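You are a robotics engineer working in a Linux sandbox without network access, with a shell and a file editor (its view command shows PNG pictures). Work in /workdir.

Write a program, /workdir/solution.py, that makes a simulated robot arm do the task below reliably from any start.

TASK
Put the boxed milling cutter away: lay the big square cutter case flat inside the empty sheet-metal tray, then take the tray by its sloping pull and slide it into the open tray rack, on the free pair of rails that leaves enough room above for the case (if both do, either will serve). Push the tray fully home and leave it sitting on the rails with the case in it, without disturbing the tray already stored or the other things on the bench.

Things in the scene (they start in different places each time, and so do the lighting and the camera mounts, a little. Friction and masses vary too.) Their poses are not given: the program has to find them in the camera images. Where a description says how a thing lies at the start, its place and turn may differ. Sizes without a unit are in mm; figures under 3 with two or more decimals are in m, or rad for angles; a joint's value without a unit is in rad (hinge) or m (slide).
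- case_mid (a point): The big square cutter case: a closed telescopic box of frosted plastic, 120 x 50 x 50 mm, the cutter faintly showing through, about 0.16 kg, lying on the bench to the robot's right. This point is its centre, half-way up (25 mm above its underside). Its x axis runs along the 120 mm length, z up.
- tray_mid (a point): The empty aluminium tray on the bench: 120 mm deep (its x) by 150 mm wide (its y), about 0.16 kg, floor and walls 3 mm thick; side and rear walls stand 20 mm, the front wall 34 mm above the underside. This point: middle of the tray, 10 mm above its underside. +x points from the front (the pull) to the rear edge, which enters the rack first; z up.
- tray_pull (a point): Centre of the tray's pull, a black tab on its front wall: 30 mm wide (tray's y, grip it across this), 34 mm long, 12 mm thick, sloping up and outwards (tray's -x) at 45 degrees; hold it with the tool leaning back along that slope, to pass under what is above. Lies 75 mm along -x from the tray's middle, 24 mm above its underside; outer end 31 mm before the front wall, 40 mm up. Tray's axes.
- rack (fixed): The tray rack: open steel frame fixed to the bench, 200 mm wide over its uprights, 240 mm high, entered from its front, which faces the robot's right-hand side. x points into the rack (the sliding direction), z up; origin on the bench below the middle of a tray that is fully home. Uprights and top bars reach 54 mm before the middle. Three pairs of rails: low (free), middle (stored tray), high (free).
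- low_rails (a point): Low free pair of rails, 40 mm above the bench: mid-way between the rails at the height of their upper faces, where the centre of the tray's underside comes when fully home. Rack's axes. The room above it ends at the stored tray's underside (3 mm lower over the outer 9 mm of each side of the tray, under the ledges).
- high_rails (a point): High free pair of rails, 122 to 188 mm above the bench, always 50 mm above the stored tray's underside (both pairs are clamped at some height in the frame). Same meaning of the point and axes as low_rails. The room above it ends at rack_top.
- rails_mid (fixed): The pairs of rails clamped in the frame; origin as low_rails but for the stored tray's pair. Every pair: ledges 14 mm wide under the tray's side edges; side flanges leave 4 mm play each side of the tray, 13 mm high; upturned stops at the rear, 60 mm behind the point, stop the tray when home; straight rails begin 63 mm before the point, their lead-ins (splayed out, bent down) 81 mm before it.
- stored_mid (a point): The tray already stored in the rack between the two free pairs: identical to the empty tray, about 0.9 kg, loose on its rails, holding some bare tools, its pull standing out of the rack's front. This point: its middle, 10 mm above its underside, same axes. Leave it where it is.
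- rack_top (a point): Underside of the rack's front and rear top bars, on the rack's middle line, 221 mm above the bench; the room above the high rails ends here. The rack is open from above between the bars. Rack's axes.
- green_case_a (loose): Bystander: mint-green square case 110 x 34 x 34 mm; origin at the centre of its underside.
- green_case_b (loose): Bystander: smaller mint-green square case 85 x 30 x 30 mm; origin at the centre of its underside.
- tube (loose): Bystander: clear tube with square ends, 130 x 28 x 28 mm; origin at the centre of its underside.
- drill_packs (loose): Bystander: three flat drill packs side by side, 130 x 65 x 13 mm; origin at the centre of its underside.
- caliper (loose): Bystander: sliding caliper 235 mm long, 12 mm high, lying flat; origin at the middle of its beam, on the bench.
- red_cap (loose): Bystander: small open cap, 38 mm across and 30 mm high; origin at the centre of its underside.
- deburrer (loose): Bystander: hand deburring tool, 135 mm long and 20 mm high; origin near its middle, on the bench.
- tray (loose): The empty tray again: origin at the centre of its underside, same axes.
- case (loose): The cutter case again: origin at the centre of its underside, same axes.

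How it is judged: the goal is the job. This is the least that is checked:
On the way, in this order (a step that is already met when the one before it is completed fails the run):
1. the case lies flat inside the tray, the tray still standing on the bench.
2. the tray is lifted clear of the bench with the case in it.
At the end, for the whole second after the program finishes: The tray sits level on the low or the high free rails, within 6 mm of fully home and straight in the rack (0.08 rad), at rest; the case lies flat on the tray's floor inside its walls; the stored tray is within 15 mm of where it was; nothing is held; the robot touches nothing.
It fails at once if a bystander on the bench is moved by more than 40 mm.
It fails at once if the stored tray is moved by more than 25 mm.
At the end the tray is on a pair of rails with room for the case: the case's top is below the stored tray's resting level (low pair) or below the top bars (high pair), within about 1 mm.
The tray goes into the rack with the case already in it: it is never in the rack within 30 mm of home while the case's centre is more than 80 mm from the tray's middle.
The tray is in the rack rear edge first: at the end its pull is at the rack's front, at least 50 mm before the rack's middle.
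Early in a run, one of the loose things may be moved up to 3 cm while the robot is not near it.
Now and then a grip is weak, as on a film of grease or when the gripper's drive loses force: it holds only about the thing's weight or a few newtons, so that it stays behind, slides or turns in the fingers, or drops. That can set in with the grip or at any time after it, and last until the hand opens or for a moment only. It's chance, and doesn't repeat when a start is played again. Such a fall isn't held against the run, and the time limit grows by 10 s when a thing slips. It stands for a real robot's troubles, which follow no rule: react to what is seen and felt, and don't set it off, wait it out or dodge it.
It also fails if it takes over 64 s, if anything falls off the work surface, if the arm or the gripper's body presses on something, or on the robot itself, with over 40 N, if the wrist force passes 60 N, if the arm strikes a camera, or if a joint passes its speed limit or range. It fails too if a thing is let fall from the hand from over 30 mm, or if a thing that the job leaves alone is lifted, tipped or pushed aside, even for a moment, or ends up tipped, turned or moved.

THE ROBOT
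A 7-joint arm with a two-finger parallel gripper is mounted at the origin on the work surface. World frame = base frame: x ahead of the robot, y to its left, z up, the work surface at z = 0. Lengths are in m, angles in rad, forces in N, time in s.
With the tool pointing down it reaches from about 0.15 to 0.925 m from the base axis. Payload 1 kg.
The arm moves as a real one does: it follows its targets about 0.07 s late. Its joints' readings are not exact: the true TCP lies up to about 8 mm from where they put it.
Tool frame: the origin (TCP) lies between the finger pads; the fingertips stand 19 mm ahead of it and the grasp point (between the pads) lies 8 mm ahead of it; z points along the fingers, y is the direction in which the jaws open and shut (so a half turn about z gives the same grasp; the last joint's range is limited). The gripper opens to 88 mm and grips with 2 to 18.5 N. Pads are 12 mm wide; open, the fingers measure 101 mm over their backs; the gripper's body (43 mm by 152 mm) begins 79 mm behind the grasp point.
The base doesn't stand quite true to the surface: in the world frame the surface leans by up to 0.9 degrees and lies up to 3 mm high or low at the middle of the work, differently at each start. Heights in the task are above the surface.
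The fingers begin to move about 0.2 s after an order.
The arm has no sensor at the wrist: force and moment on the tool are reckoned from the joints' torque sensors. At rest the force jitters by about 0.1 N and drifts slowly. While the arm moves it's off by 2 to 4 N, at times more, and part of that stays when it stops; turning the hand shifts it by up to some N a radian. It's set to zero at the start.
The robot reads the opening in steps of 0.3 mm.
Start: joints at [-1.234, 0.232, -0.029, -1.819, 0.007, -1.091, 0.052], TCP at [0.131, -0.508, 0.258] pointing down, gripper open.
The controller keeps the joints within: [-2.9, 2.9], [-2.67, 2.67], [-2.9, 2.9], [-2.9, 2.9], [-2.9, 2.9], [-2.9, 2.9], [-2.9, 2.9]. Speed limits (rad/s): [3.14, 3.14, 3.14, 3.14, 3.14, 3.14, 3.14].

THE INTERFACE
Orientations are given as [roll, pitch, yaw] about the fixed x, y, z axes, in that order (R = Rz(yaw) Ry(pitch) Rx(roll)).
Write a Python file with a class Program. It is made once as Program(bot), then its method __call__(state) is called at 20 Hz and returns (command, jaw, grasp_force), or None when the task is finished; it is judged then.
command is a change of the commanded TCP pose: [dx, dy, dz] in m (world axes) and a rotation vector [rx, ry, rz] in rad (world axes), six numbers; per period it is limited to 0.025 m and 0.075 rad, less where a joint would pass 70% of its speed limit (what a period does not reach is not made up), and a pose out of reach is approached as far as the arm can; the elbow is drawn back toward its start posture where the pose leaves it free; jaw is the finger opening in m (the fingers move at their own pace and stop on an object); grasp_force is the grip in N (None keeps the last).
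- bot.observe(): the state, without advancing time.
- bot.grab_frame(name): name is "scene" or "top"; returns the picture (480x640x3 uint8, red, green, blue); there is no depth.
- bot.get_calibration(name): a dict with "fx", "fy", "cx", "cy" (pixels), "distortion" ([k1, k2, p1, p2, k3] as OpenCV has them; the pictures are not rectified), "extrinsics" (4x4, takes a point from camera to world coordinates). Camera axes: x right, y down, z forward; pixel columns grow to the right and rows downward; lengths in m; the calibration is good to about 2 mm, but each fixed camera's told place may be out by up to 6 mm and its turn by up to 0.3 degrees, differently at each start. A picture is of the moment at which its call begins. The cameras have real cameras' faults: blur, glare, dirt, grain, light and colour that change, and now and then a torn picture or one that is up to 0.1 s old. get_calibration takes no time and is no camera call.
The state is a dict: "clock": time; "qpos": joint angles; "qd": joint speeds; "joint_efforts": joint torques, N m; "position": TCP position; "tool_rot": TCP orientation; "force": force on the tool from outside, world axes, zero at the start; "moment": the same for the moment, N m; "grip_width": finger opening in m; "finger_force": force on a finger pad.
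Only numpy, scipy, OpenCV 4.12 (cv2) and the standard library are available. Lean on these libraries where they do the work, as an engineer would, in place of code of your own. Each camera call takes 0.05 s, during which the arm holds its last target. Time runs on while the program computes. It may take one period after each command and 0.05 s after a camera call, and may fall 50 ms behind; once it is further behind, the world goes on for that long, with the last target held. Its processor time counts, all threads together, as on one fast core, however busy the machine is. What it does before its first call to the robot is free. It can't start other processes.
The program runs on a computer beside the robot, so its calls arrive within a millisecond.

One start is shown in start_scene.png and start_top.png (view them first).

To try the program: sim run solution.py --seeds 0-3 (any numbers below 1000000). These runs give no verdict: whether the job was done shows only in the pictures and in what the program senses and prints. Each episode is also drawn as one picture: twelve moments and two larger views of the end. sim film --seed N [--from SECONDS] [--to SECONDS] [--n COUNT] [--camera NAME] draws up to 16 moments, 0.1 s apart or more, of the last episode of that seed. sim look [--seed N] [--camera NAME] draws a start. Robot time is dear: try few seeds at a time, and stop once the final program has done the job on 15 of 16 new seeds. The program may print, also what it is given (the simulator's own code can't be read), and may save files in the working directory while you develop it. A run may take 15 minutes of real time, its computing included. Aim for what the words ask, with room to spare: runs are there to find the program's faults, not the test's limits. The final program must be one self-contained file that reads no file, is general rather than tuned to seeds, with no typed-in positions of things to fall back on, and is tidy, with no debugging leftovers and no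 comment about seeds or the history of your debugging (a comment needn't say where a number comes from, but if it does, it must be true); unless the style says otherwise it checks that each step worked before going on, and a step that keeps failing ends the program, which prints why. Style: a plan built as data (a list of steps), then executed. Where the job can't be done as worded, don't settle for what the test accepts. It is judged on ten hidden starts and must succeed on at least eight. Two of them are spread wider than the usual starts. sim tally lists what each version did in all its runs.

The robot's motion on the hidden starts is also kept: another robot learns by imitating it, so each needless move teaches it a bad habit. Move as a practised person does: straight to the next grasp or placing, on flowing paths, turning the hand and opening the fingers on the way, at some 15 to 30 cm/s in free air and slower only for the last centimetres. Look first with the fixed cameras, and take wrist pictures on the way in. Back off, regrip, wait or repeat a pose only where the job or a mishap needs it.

View /workdir/start_scene.png

View /workdir/start_top.png

```bash
cd /workdir; ls -la; sim --help; nproc; python3 -c "import cv2,scipy,numpy;print(cv2.__version__,scipy.__version__,numpy.__version__)"; pip list 2>/dev/null
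```

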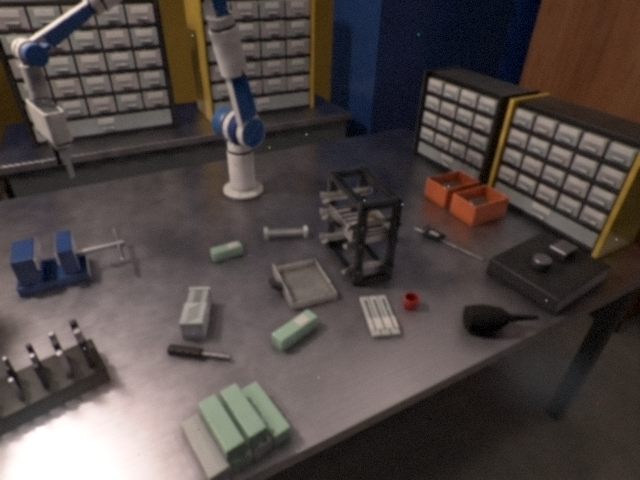

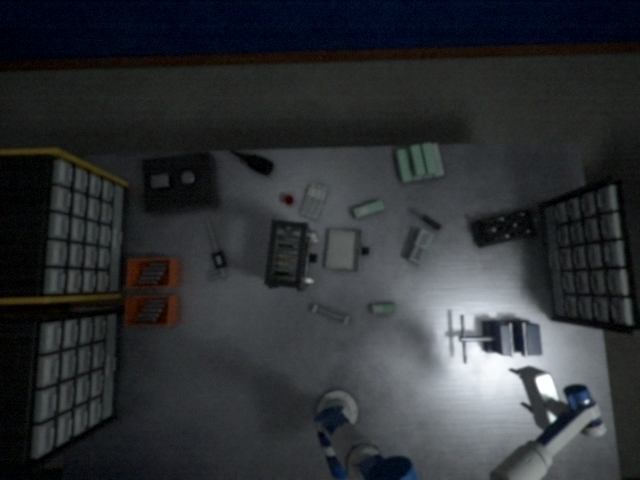

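```text
total 856
drwxr-xr-x  3 agent agent   4096 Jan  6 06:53 .
drwxr-xr-x 23 root  root    4096 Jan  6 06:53 ..
drwxr-xr-x  2 agent agent   4096 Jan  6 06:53 pics
-rw-r--r--  1 agent agent 451928 Jan  1  1970 start_scene.png
-rw-r--r--  1 agent agent 406284 Jan  1  1970 start_top.png
usage: sim [-h] {run,look,film,tally} ...

positional arguments:
  {run,look,film,tally}

options:
  -h, --help            show this help message and exit
4
4.12.0 1.16.1 2.3.5
```

```bash
cd /workdir; sim run --help; sim look --help; sim film --help; sim tally; cat > probe.py <<'E'
import numpy as np, cv2, pickle,time
class Program:
    def __init__(s,bot):
        s.bot=bot
        d={}
        for n in ('scene','top'):
            d[n]=bot.get_calibration(n)
            d[n+'_im']=[bot.grab_frame(n) for _ in range(5)]
            print(n,d[n])
        d['state']=bot.observe()
        print(d['state'], dir(bot))
        import os
        os.makedirs('data',exist_ok=True)
        pickle.dump(d,open('data/%d.pkl'%len(os.listdir('data')),'wb'))
    def __call__(s,st): return None
E
time sim run probe.py --seeds 0; ls data pics
```

```text
usage: sim run [-h] [--seeds SEEDS] [--film] program

positional arguments:
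  program

options:
  -h, --help     show this help message and exit
  --seeds SEEDS
  --film
usage: sim look [-h] [--seed SEED] [--camera CAMERA]

options:
  -h, --help       show this help message and exit
  --seed SEED
  --camera CAMERA
usage: sim film [-h] [--seed SEED] [--from START] [--to STOP] [--n N]
                [--camera CAMERA]

options:
  -h, --help       show this help message and exit
  --seed SEED
  --from START
  --to STOP
  --n N
  --camera CAMERA
no runs yet
seed 0: ran (1.8 s)
  peaks (forces smoothed over 0.04 s; joint_speed as a share of its limit): {'wrist_N': 0.01, 'joint_speed': 0.0}
  printed:
    scene {'fx': 429.8, 'fy': 429.6, 'cx': 320.5, 'cy': 239.9, 'distortion': array([-0.028 ,  0.0185,  0.    ,  0.    ,  0.    ]), 'extrinsics': array([[ 0.49916247,  0.50743904, -0.7023834 ,  1.29836682],
           [ 0.86644175, -0.28223962,  0.41184887, -0.42140288],
           [ 0.01074777, -0.8141538 , -0.5805498 ,  0.74073075],
           [ 0.        ,  0.        ,  0.        ,  1.        ]])}
    top {'fx': 348.29333333333335, 'fy': 348.29333333333335, 'cx': 329.15333333333336, 'cy': 239.01999999999998, 'distortion': array([0., 0., 0., 0., 0.]), 'extrinsics': array([[-0.00733205, -0.99185057,  0.12719545,  0.44352486],
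           [-0.99995273,  0.00808455,  0.00540083, -0.01920443],
           [-0.00638513, -0.12714984, -0.99186297,  1.28075592],
           [ 0.        ,  0.        ,  0.        ,  1.        ]])}
    {'clock': 0.5, 'qpos': array([-1.23449781,  0.2321573 , -0.02862776, -1.82031706,  0.00759304,
           -1.09103828,  0.05210262]), 'qd': array([-1.22594733e-03, -3.29316989e-03,  9.74894568e-05, -6.02617795e-04,
            4.53493879e-04,  3.12762327e-03,  4.07018201e-03]), 'joint_efforts': array([-3.27446204e-02, -1.08347243e+01, -3.47830790e-01,  5.83670087e+00,
           -2.08162261e-01,  1.10972198e-02,  1.67035431e-03]), 'position': array([ 0.13125375, -0.50783584,  0.25678243]), 'tool_rot': array([-3.14154378e+00,  1.82193807e-03, -1.31797736e+00]), 'force': array([-0.01143325, -0.05633784, -0.02059943]), 'moment': array([-0.01385777,  0.00618195,  0.01539469]), 'finger_force': 0.0, 'grip_width': 0.08820900000000001} ['IKError', '__class__', '__delattr__', '__dict__', '__dir__', '__doc__', '__eq__', '__format__', '__ge__', '__getattribute__', '__getstate__', '__gt__', '__hash__', '__init__', '__init_subclass__', '__le__', '__lt__', '__module__', '__ne__', '__new__', '__reduce__', '__reduce_ex__', '__repr__', '__setattr__', '__sizeof__', '__str__', '__subclasshook__', '__weakref__', 'get_calibration', 'grab_frame', 'observe']
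1 run
data:
0.pkl

pics:

real	0m5.244s
user	0m0.023s
sys	0m0.004s
```

```bash
cd /workdir; sed -i '/print/d' probe.py; sim run probe.py --seeds 1-15 | grep -c ran; ls data; sim look --seed 0; sim look --seed 0 --camera foo; ls pics
```

```text
15
0.pkl
1.pkl
10.pkl
11.pkl
12.pkl
13.pkl
14.pkl
15.pkl
2.pkl
3.pkl
4.pkl
5.pkl
6.pkl
7.pkl
8.pkl
9.pkl
picture: /workdir/pics/look_1.png
look_1.png
refused: cameras: scene, top
```

```bash
cd /workdir; cat > v.py <<'E'
import pickle,cv2,numpy as np
def load(i): return pickle.load(open(f'data/{i}.pkl','rb'))
if __name__=='__main__':
  for n in('scene','top'):
    ims=[load(i)[n+'_im'][0] for i in range(16)]
    for k in range(2):
      m=np.vstack([np.hstack(ims[k*8+r*3:k*8+r*3+3] if r<2 else ims[k*8+6:k*8+8]+[ims[0]*0]) for r in range(3)])
      cv2.imwrite(f'pics/all_{n}{k}.png',m[...,::-1])
  for i in range(16):
    d=load(i); print(i,np.round(d['scene']['extrinsics'][:3,3],3),np.round(d['top']['extrinsics'][:3,3],3),d['top']['fx'],d['scene']['fx'],d['state']['position'].round(3))
E
python3 v.py
```

View /workdir/pics/all_scene0.png

View /workdir/pics/all_top0.png

View /workdir/pics/look_1.png

```text
0 [ 1.298 -0.421  0.741] [ 0.444 -0.019  1.281] 348.29333333333335 429.8 [ 0.131 -0.508  0.257]
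1 [ 1.321 -0.397  0.726] [ 0.438 -0.008  1.307] 348.29333333333335 429.8 [ 0.131 -0.508  0.257]
2 [ 1.31  -0.436  0.695] [0.442 0.003 1.301] 348.29333333333335 429.8 [ 0.131 -0.508  0.257]
3 [ 1.316 -0.417  0.725] [0.434 0.005 1.304] 348.29333333333335 429.8 [ 0.131 -0.508  0.257]
4 [ 1.306 -0.428  0.735] [ 0.431 -0.003  1.301] 348.29333333333335 429.8 [ 0.131 -0.508  0.257]
5 [ 1.335 -0.415  0.699] [0.464 0.012 1.295] 348.29333333333335 429.8 [ 0.131 -0.508  0.257]
6 [ 1.308 -0.423  0.728] [ 0.477 -0.015  1.296] 348.29333333333335 429.8 [ 0.131 -0.508  0.257]
7 [ 1.305 -0.437  0.721] [ 0.436 -0.003  1.29 ] 348.29333333333335 429.8 [ 0.131 -0.508  0.257]
8 [ 1.287 -0.441  0.704] [ 0.413 -0.023  1.283] 348.29333333333335 429.8 [ 0.131 -0.508  0.257]
9 [ 1.309 -0.414  0.718] [ 0.476 -0.015  1.312] 348.29333333333335 429.8 [ 0.131 -0.508  0.257]
10 [ 1.313 -0.404  0.709] [0.449 0.008 1.305] 348.29333333333335 429.8 [ 0.131 -0.508  0.257]
11 [ 1.289 -0.395  0.73 ] [0.425 0.    1.306] 348.29333333333335 429.8 [ 0.131 -0.508  0.257]
12 [ 1.297 -0.404  0.749] [0.433 0.018 1.292] 348.29333333333335 429.8 [ 0.131 -0.508  0.257]
13 [ 1.312 -0.421  0.728] [0.448 0.009 1.296] 348.29333333333335 429.8 [ 0.131 -0.508  0.257]
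14 [ 1.298 -0.448  0.708] [ 0.43  -0.009  1.302] 348.29333333333335 429.8 [ 0.131 -0.508  0.257]
15 [ 1.329 -0.417  0.723] [ 0.471 -0.006  1.307] 348.29333333333335 429.8 [ 0.131 -0.508  0.257]
```

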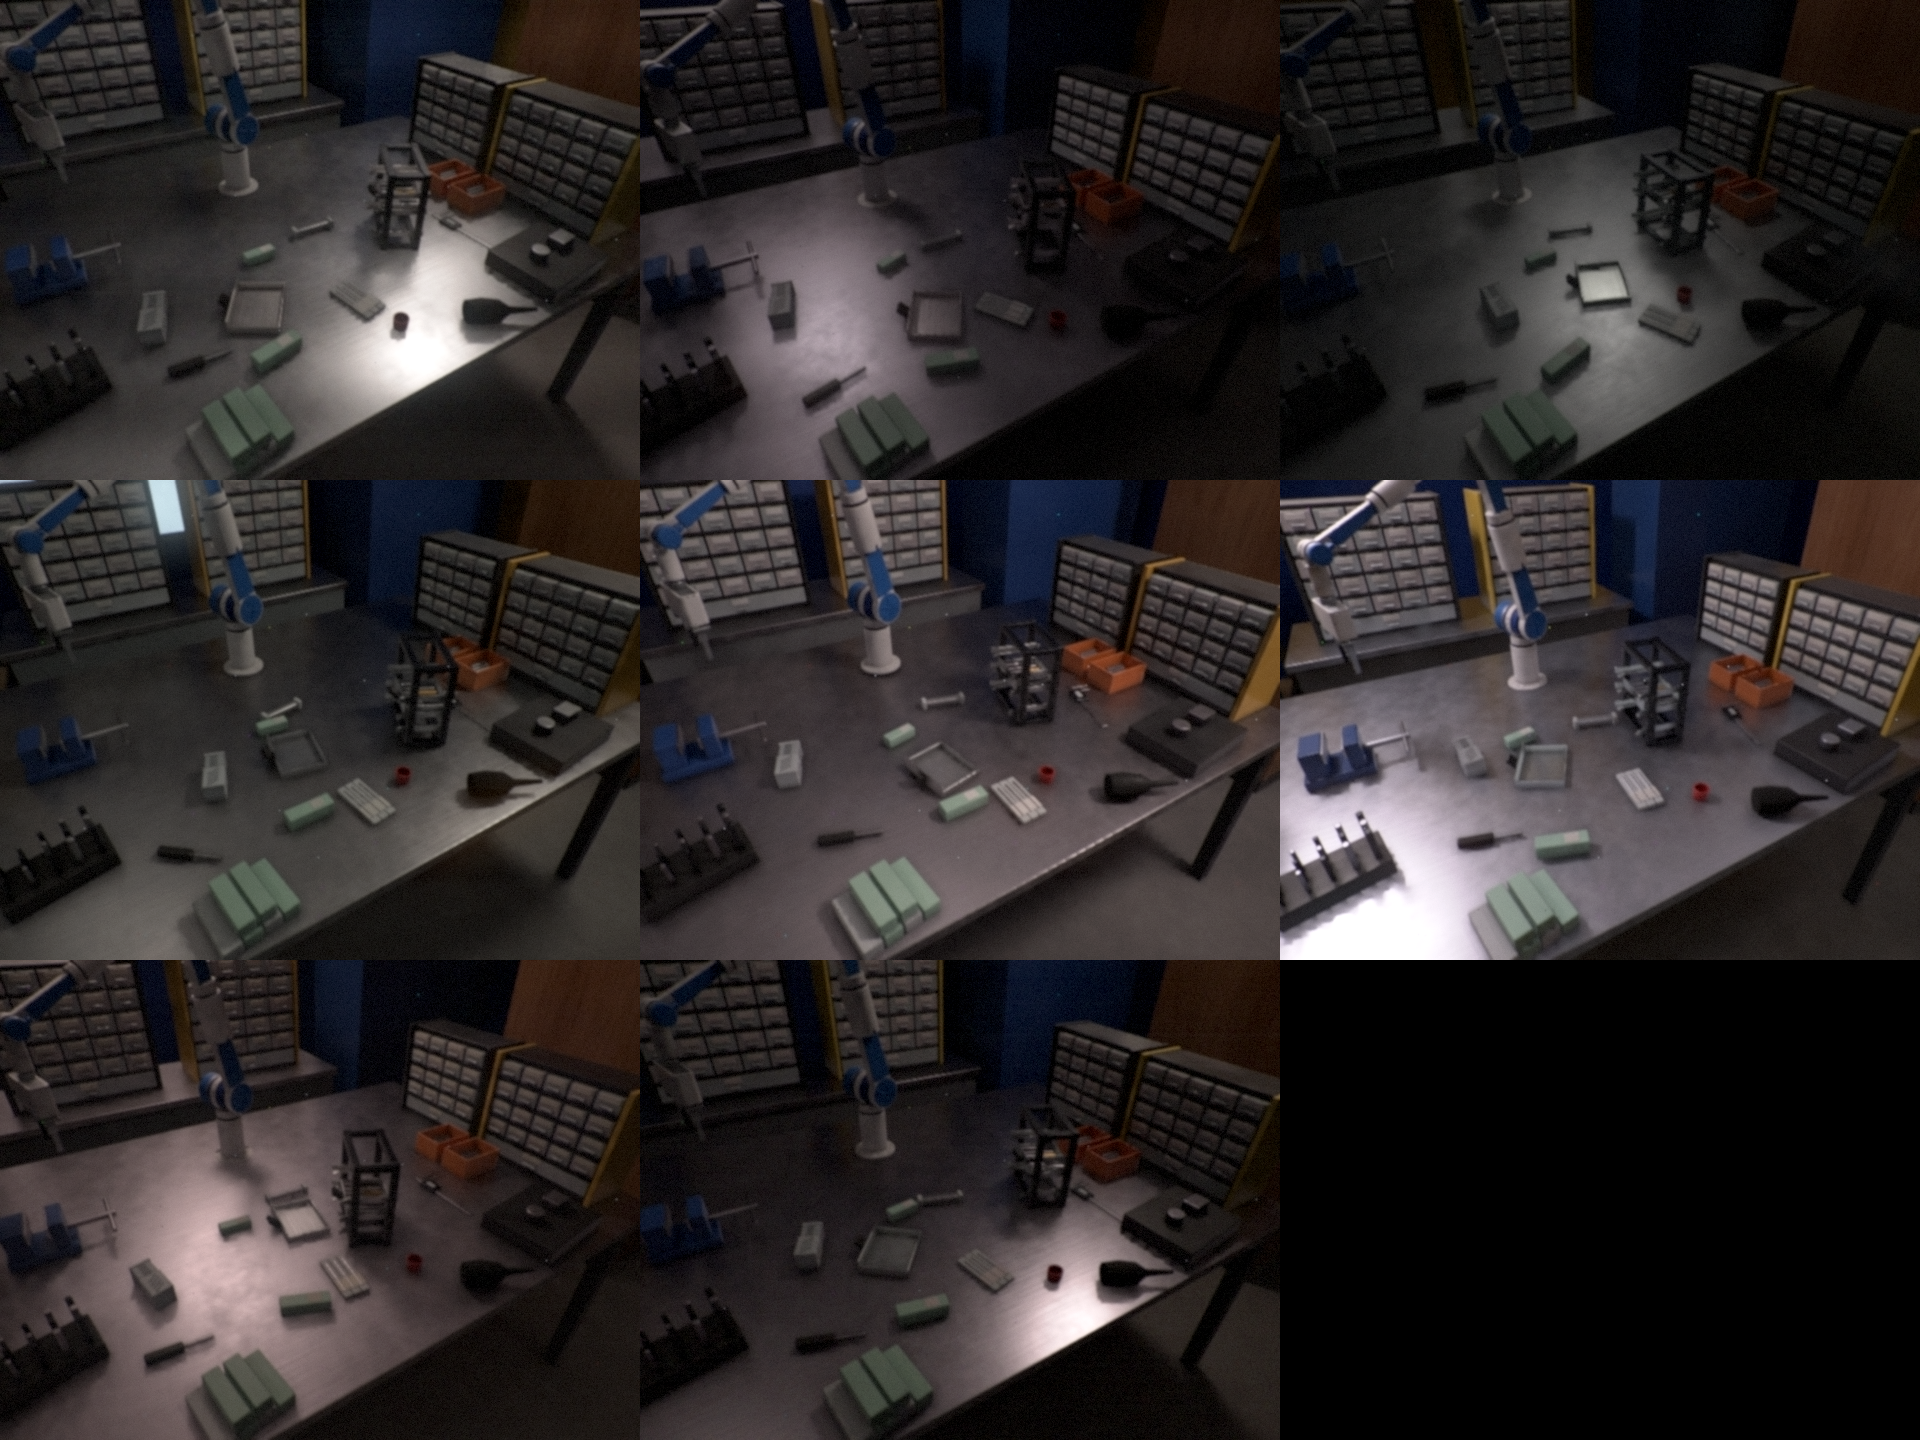

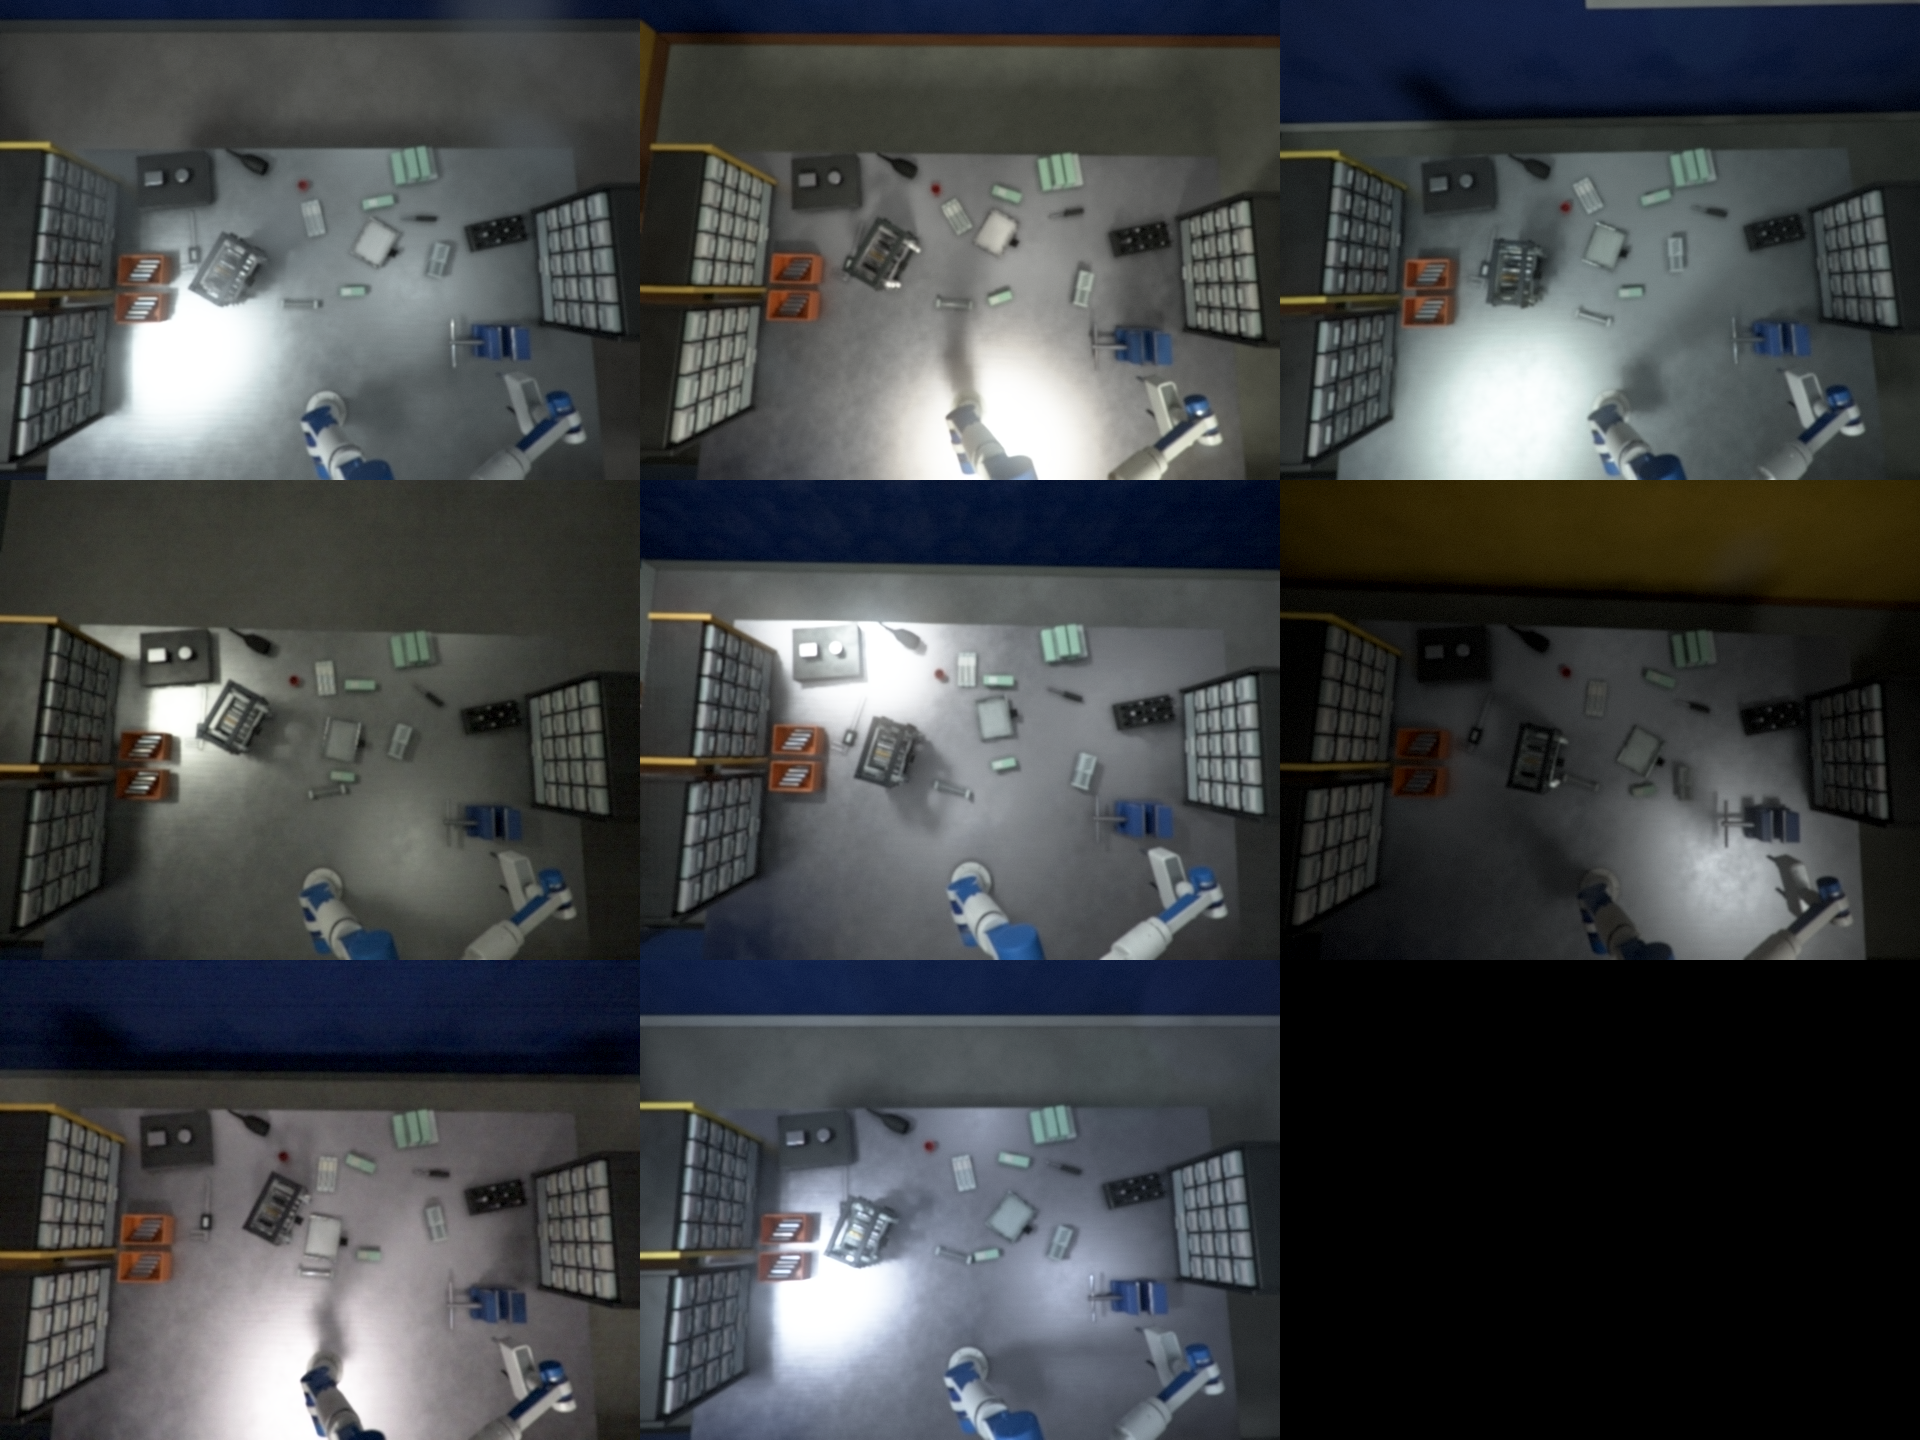

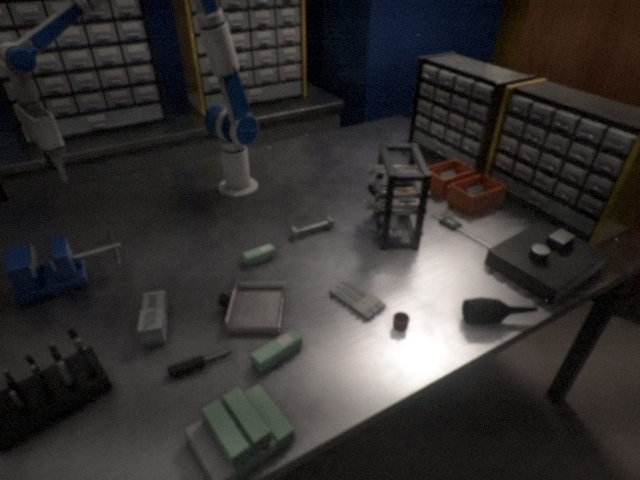

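```bash
cd /workdir; cat > z.py <<'E'
from v import *
def avg(d,n): return np.mean(d[n+'_im'],0)
def enh(a):
    a=(a/np.percentile(a,99)).clip(0,1)**0.6
    return (a*255).astype(np.uint8)
rows=[]
for i,(x,y) in zip([0,2,3,4,5,6],[(400,195),(392,200),(422,210),(388,192),(372,208),(366,226)]):
    d=load(i); a=avg(d,'scene')[y-65:y+65,x-53:x+53]
    rows.append(cv2.resize(enh(a),None,fx=6,fy=6,interpolation=cv2.INTER_CUBIC))
cv2.imwrite('pics/a.png',np.vstack([np.hstack(rows[:3]),np.hstack(rows[3:])])[...,::-1])
rows=[]
for i,(x,y) in zip([0,2,3,4,5,6],[(228,268),(235,270),(235,236),(248,270),(258,278),(278,248)]):
    d=load(i); a=avg(d,'top')[y-50:y+50,x-53:x+53]
    rows.append(cv2.resize(enh(a),None,fx=6,fy=6,interpolation=cv2.INTER_CUBIC))
cv2.imwrite('pics/b.png',np.vstack([np.hstack(rows[:3]),np.hstack(rows[3:])])[...,::-1])
E
python3 z.py
```

View /workdir/pics/a.png

View /workdir/pics/b.png

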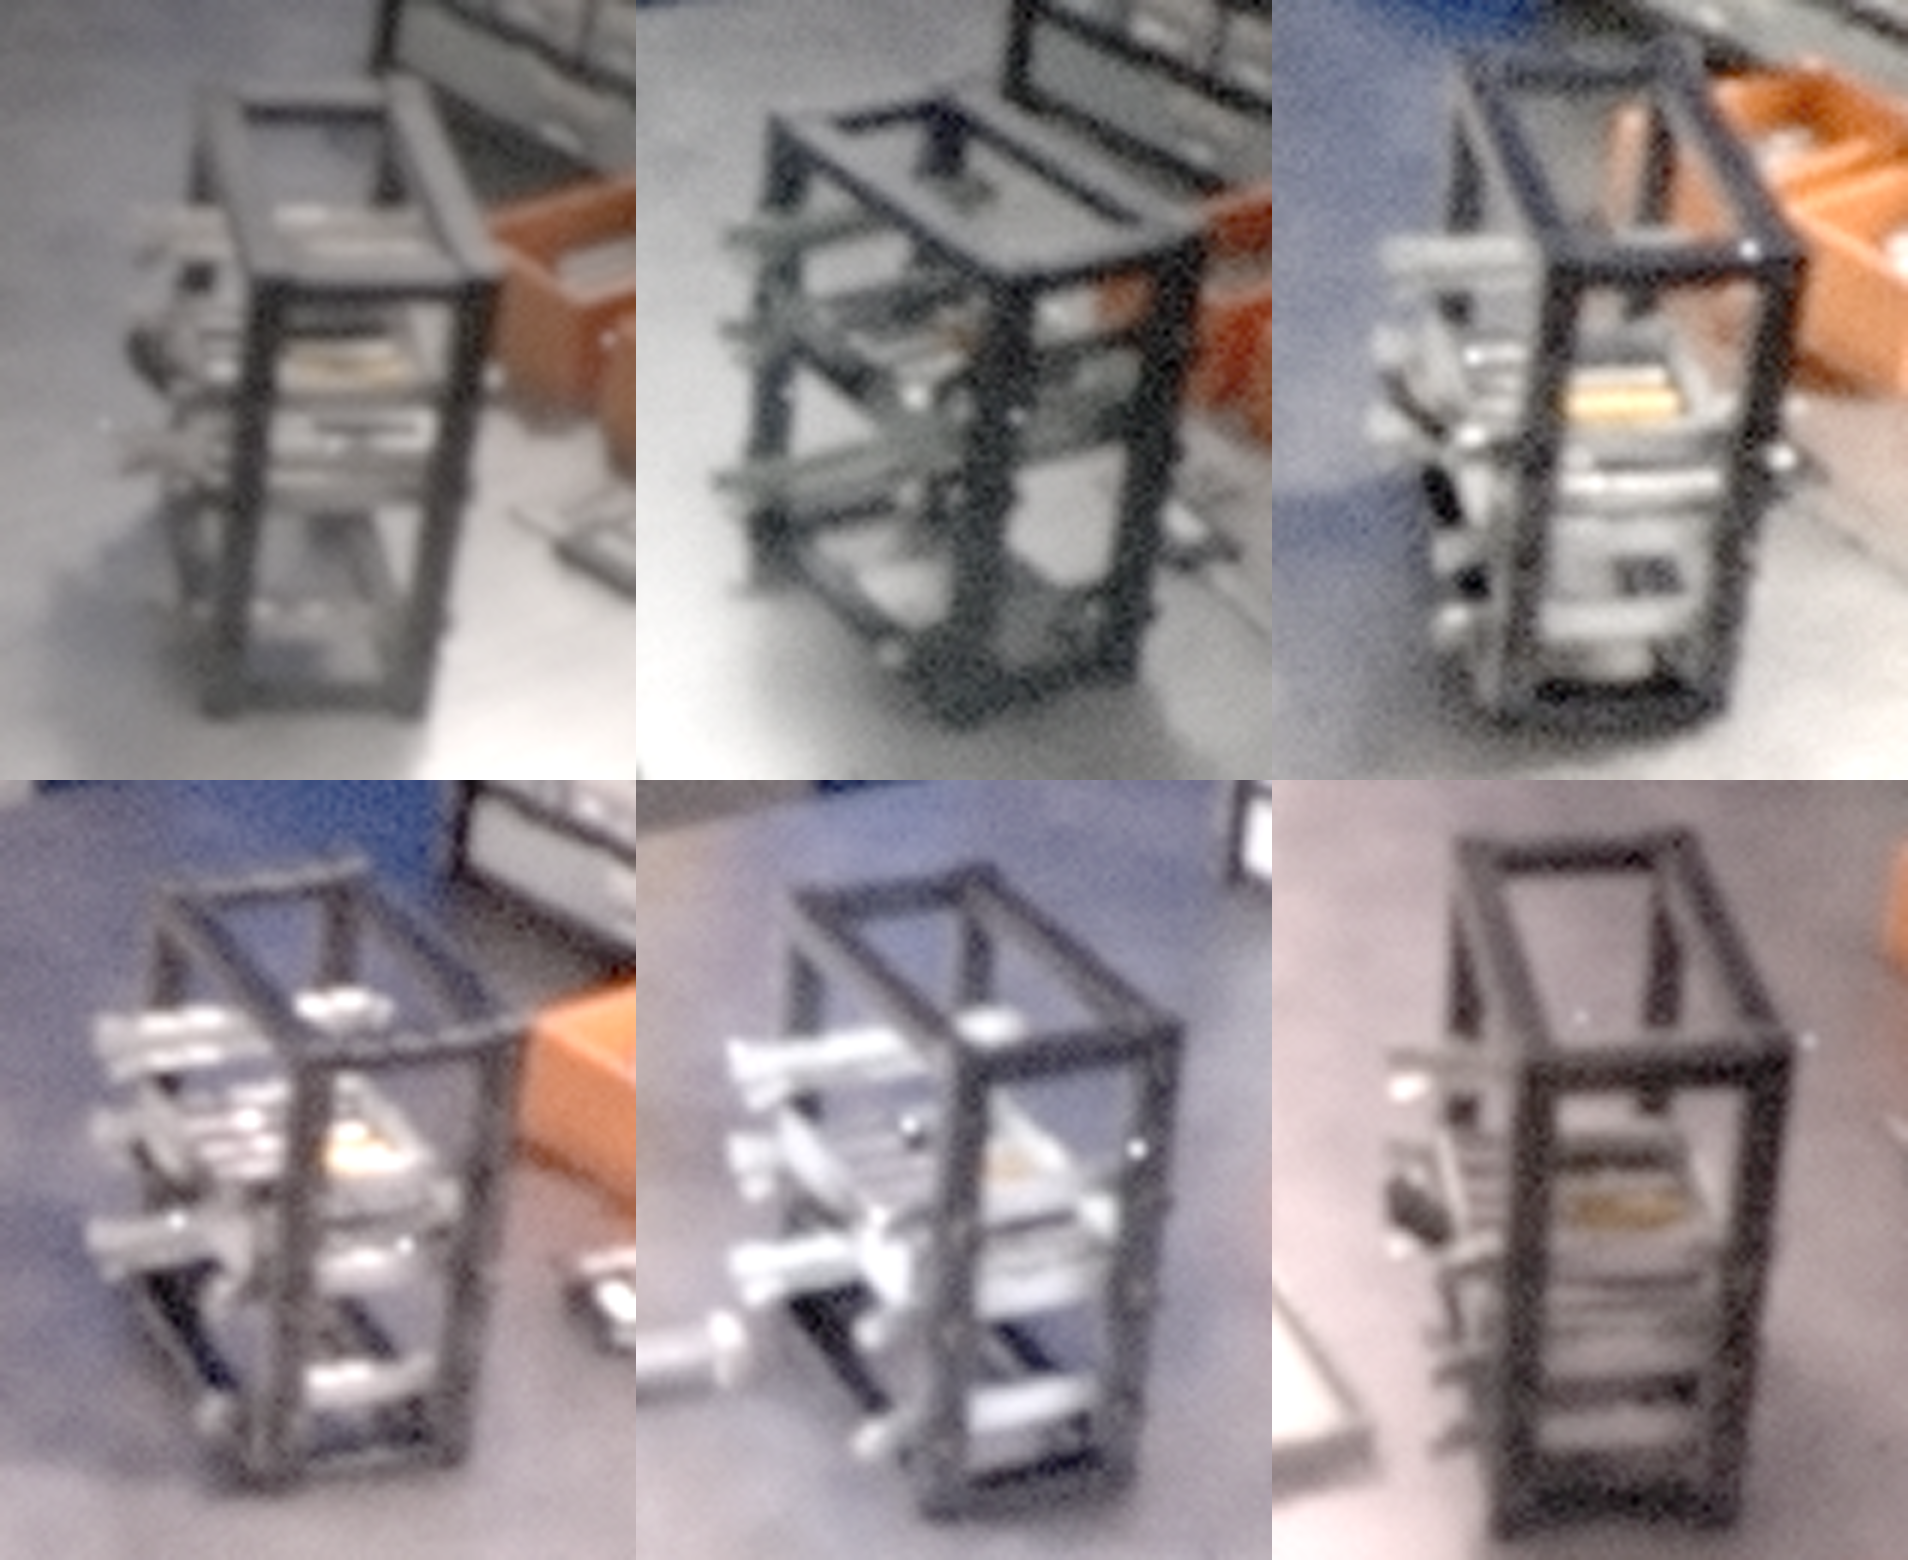

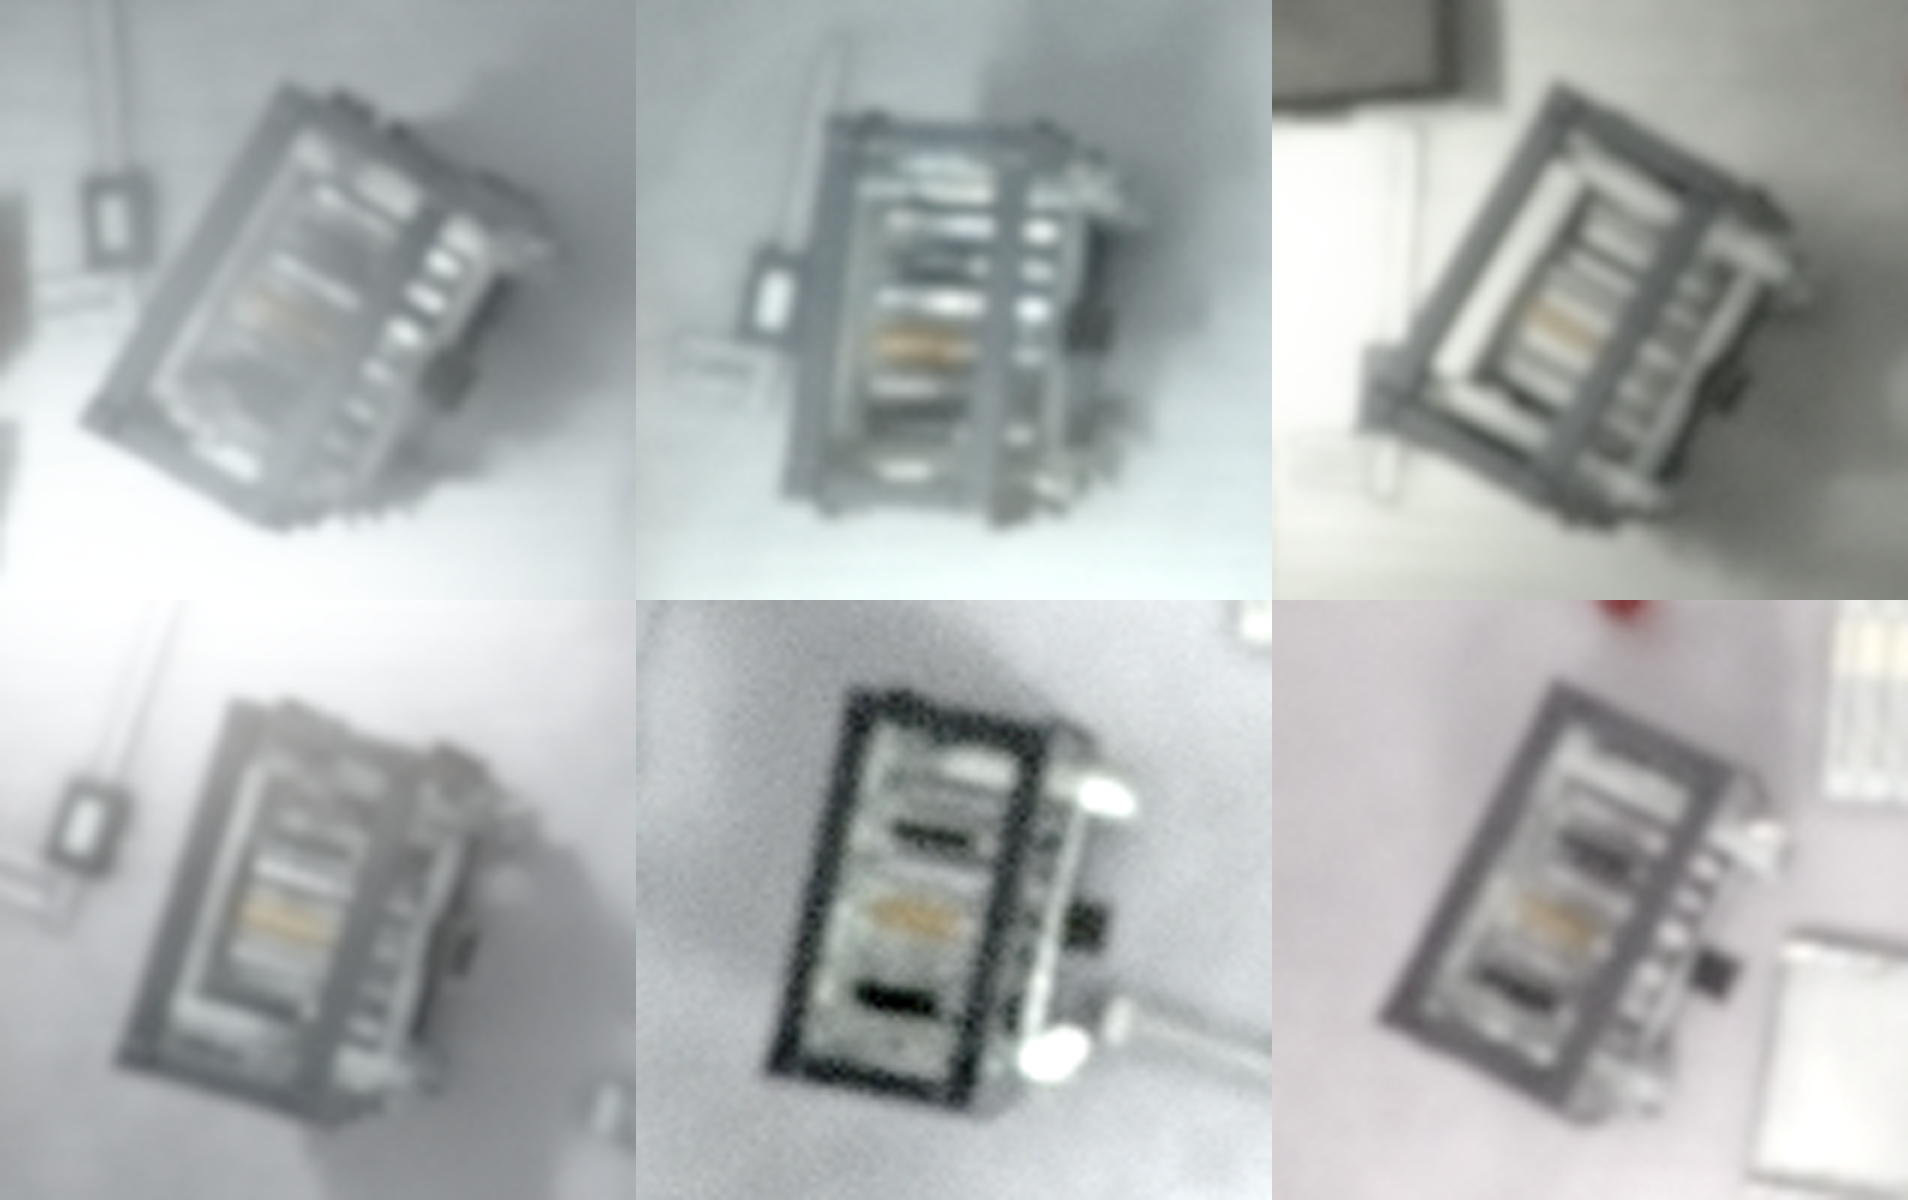

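```bash
cd /workdir; cat > z2.py <<'E'
from z import *
rows=[]
for i,(x,y) in zip([0,2,3,5],[(210,310),(275,290),(255,285),(225,280)]):
    d=load(i); a=avg(d,'scene')[y-45:y+45,x-90:x+90]
    rows.append(cv2.resize(enh(a),None,fx=5,fy=5,interpolation=cv2.INTER_CUBIC))
r2=[]
for i,(x,y) in zip([0,2,3,5],[(400,250),(360,250),(370,260),(380,280)]):
    d=load(i); a=avg(d,'top')[y-37:y+38,x-70:x+70]
    r2.append(cv2.resize(enh(a),None,fx=6,fy=6,interpolation=cv2.INTER_CUBIC))
cv2.imwrite('pics/a.png',np.hstack([np.vstack(rows),np.vstack(r2)])[...,::-1])
E
python3 z2.py
```

View /workdir/pics/a.png

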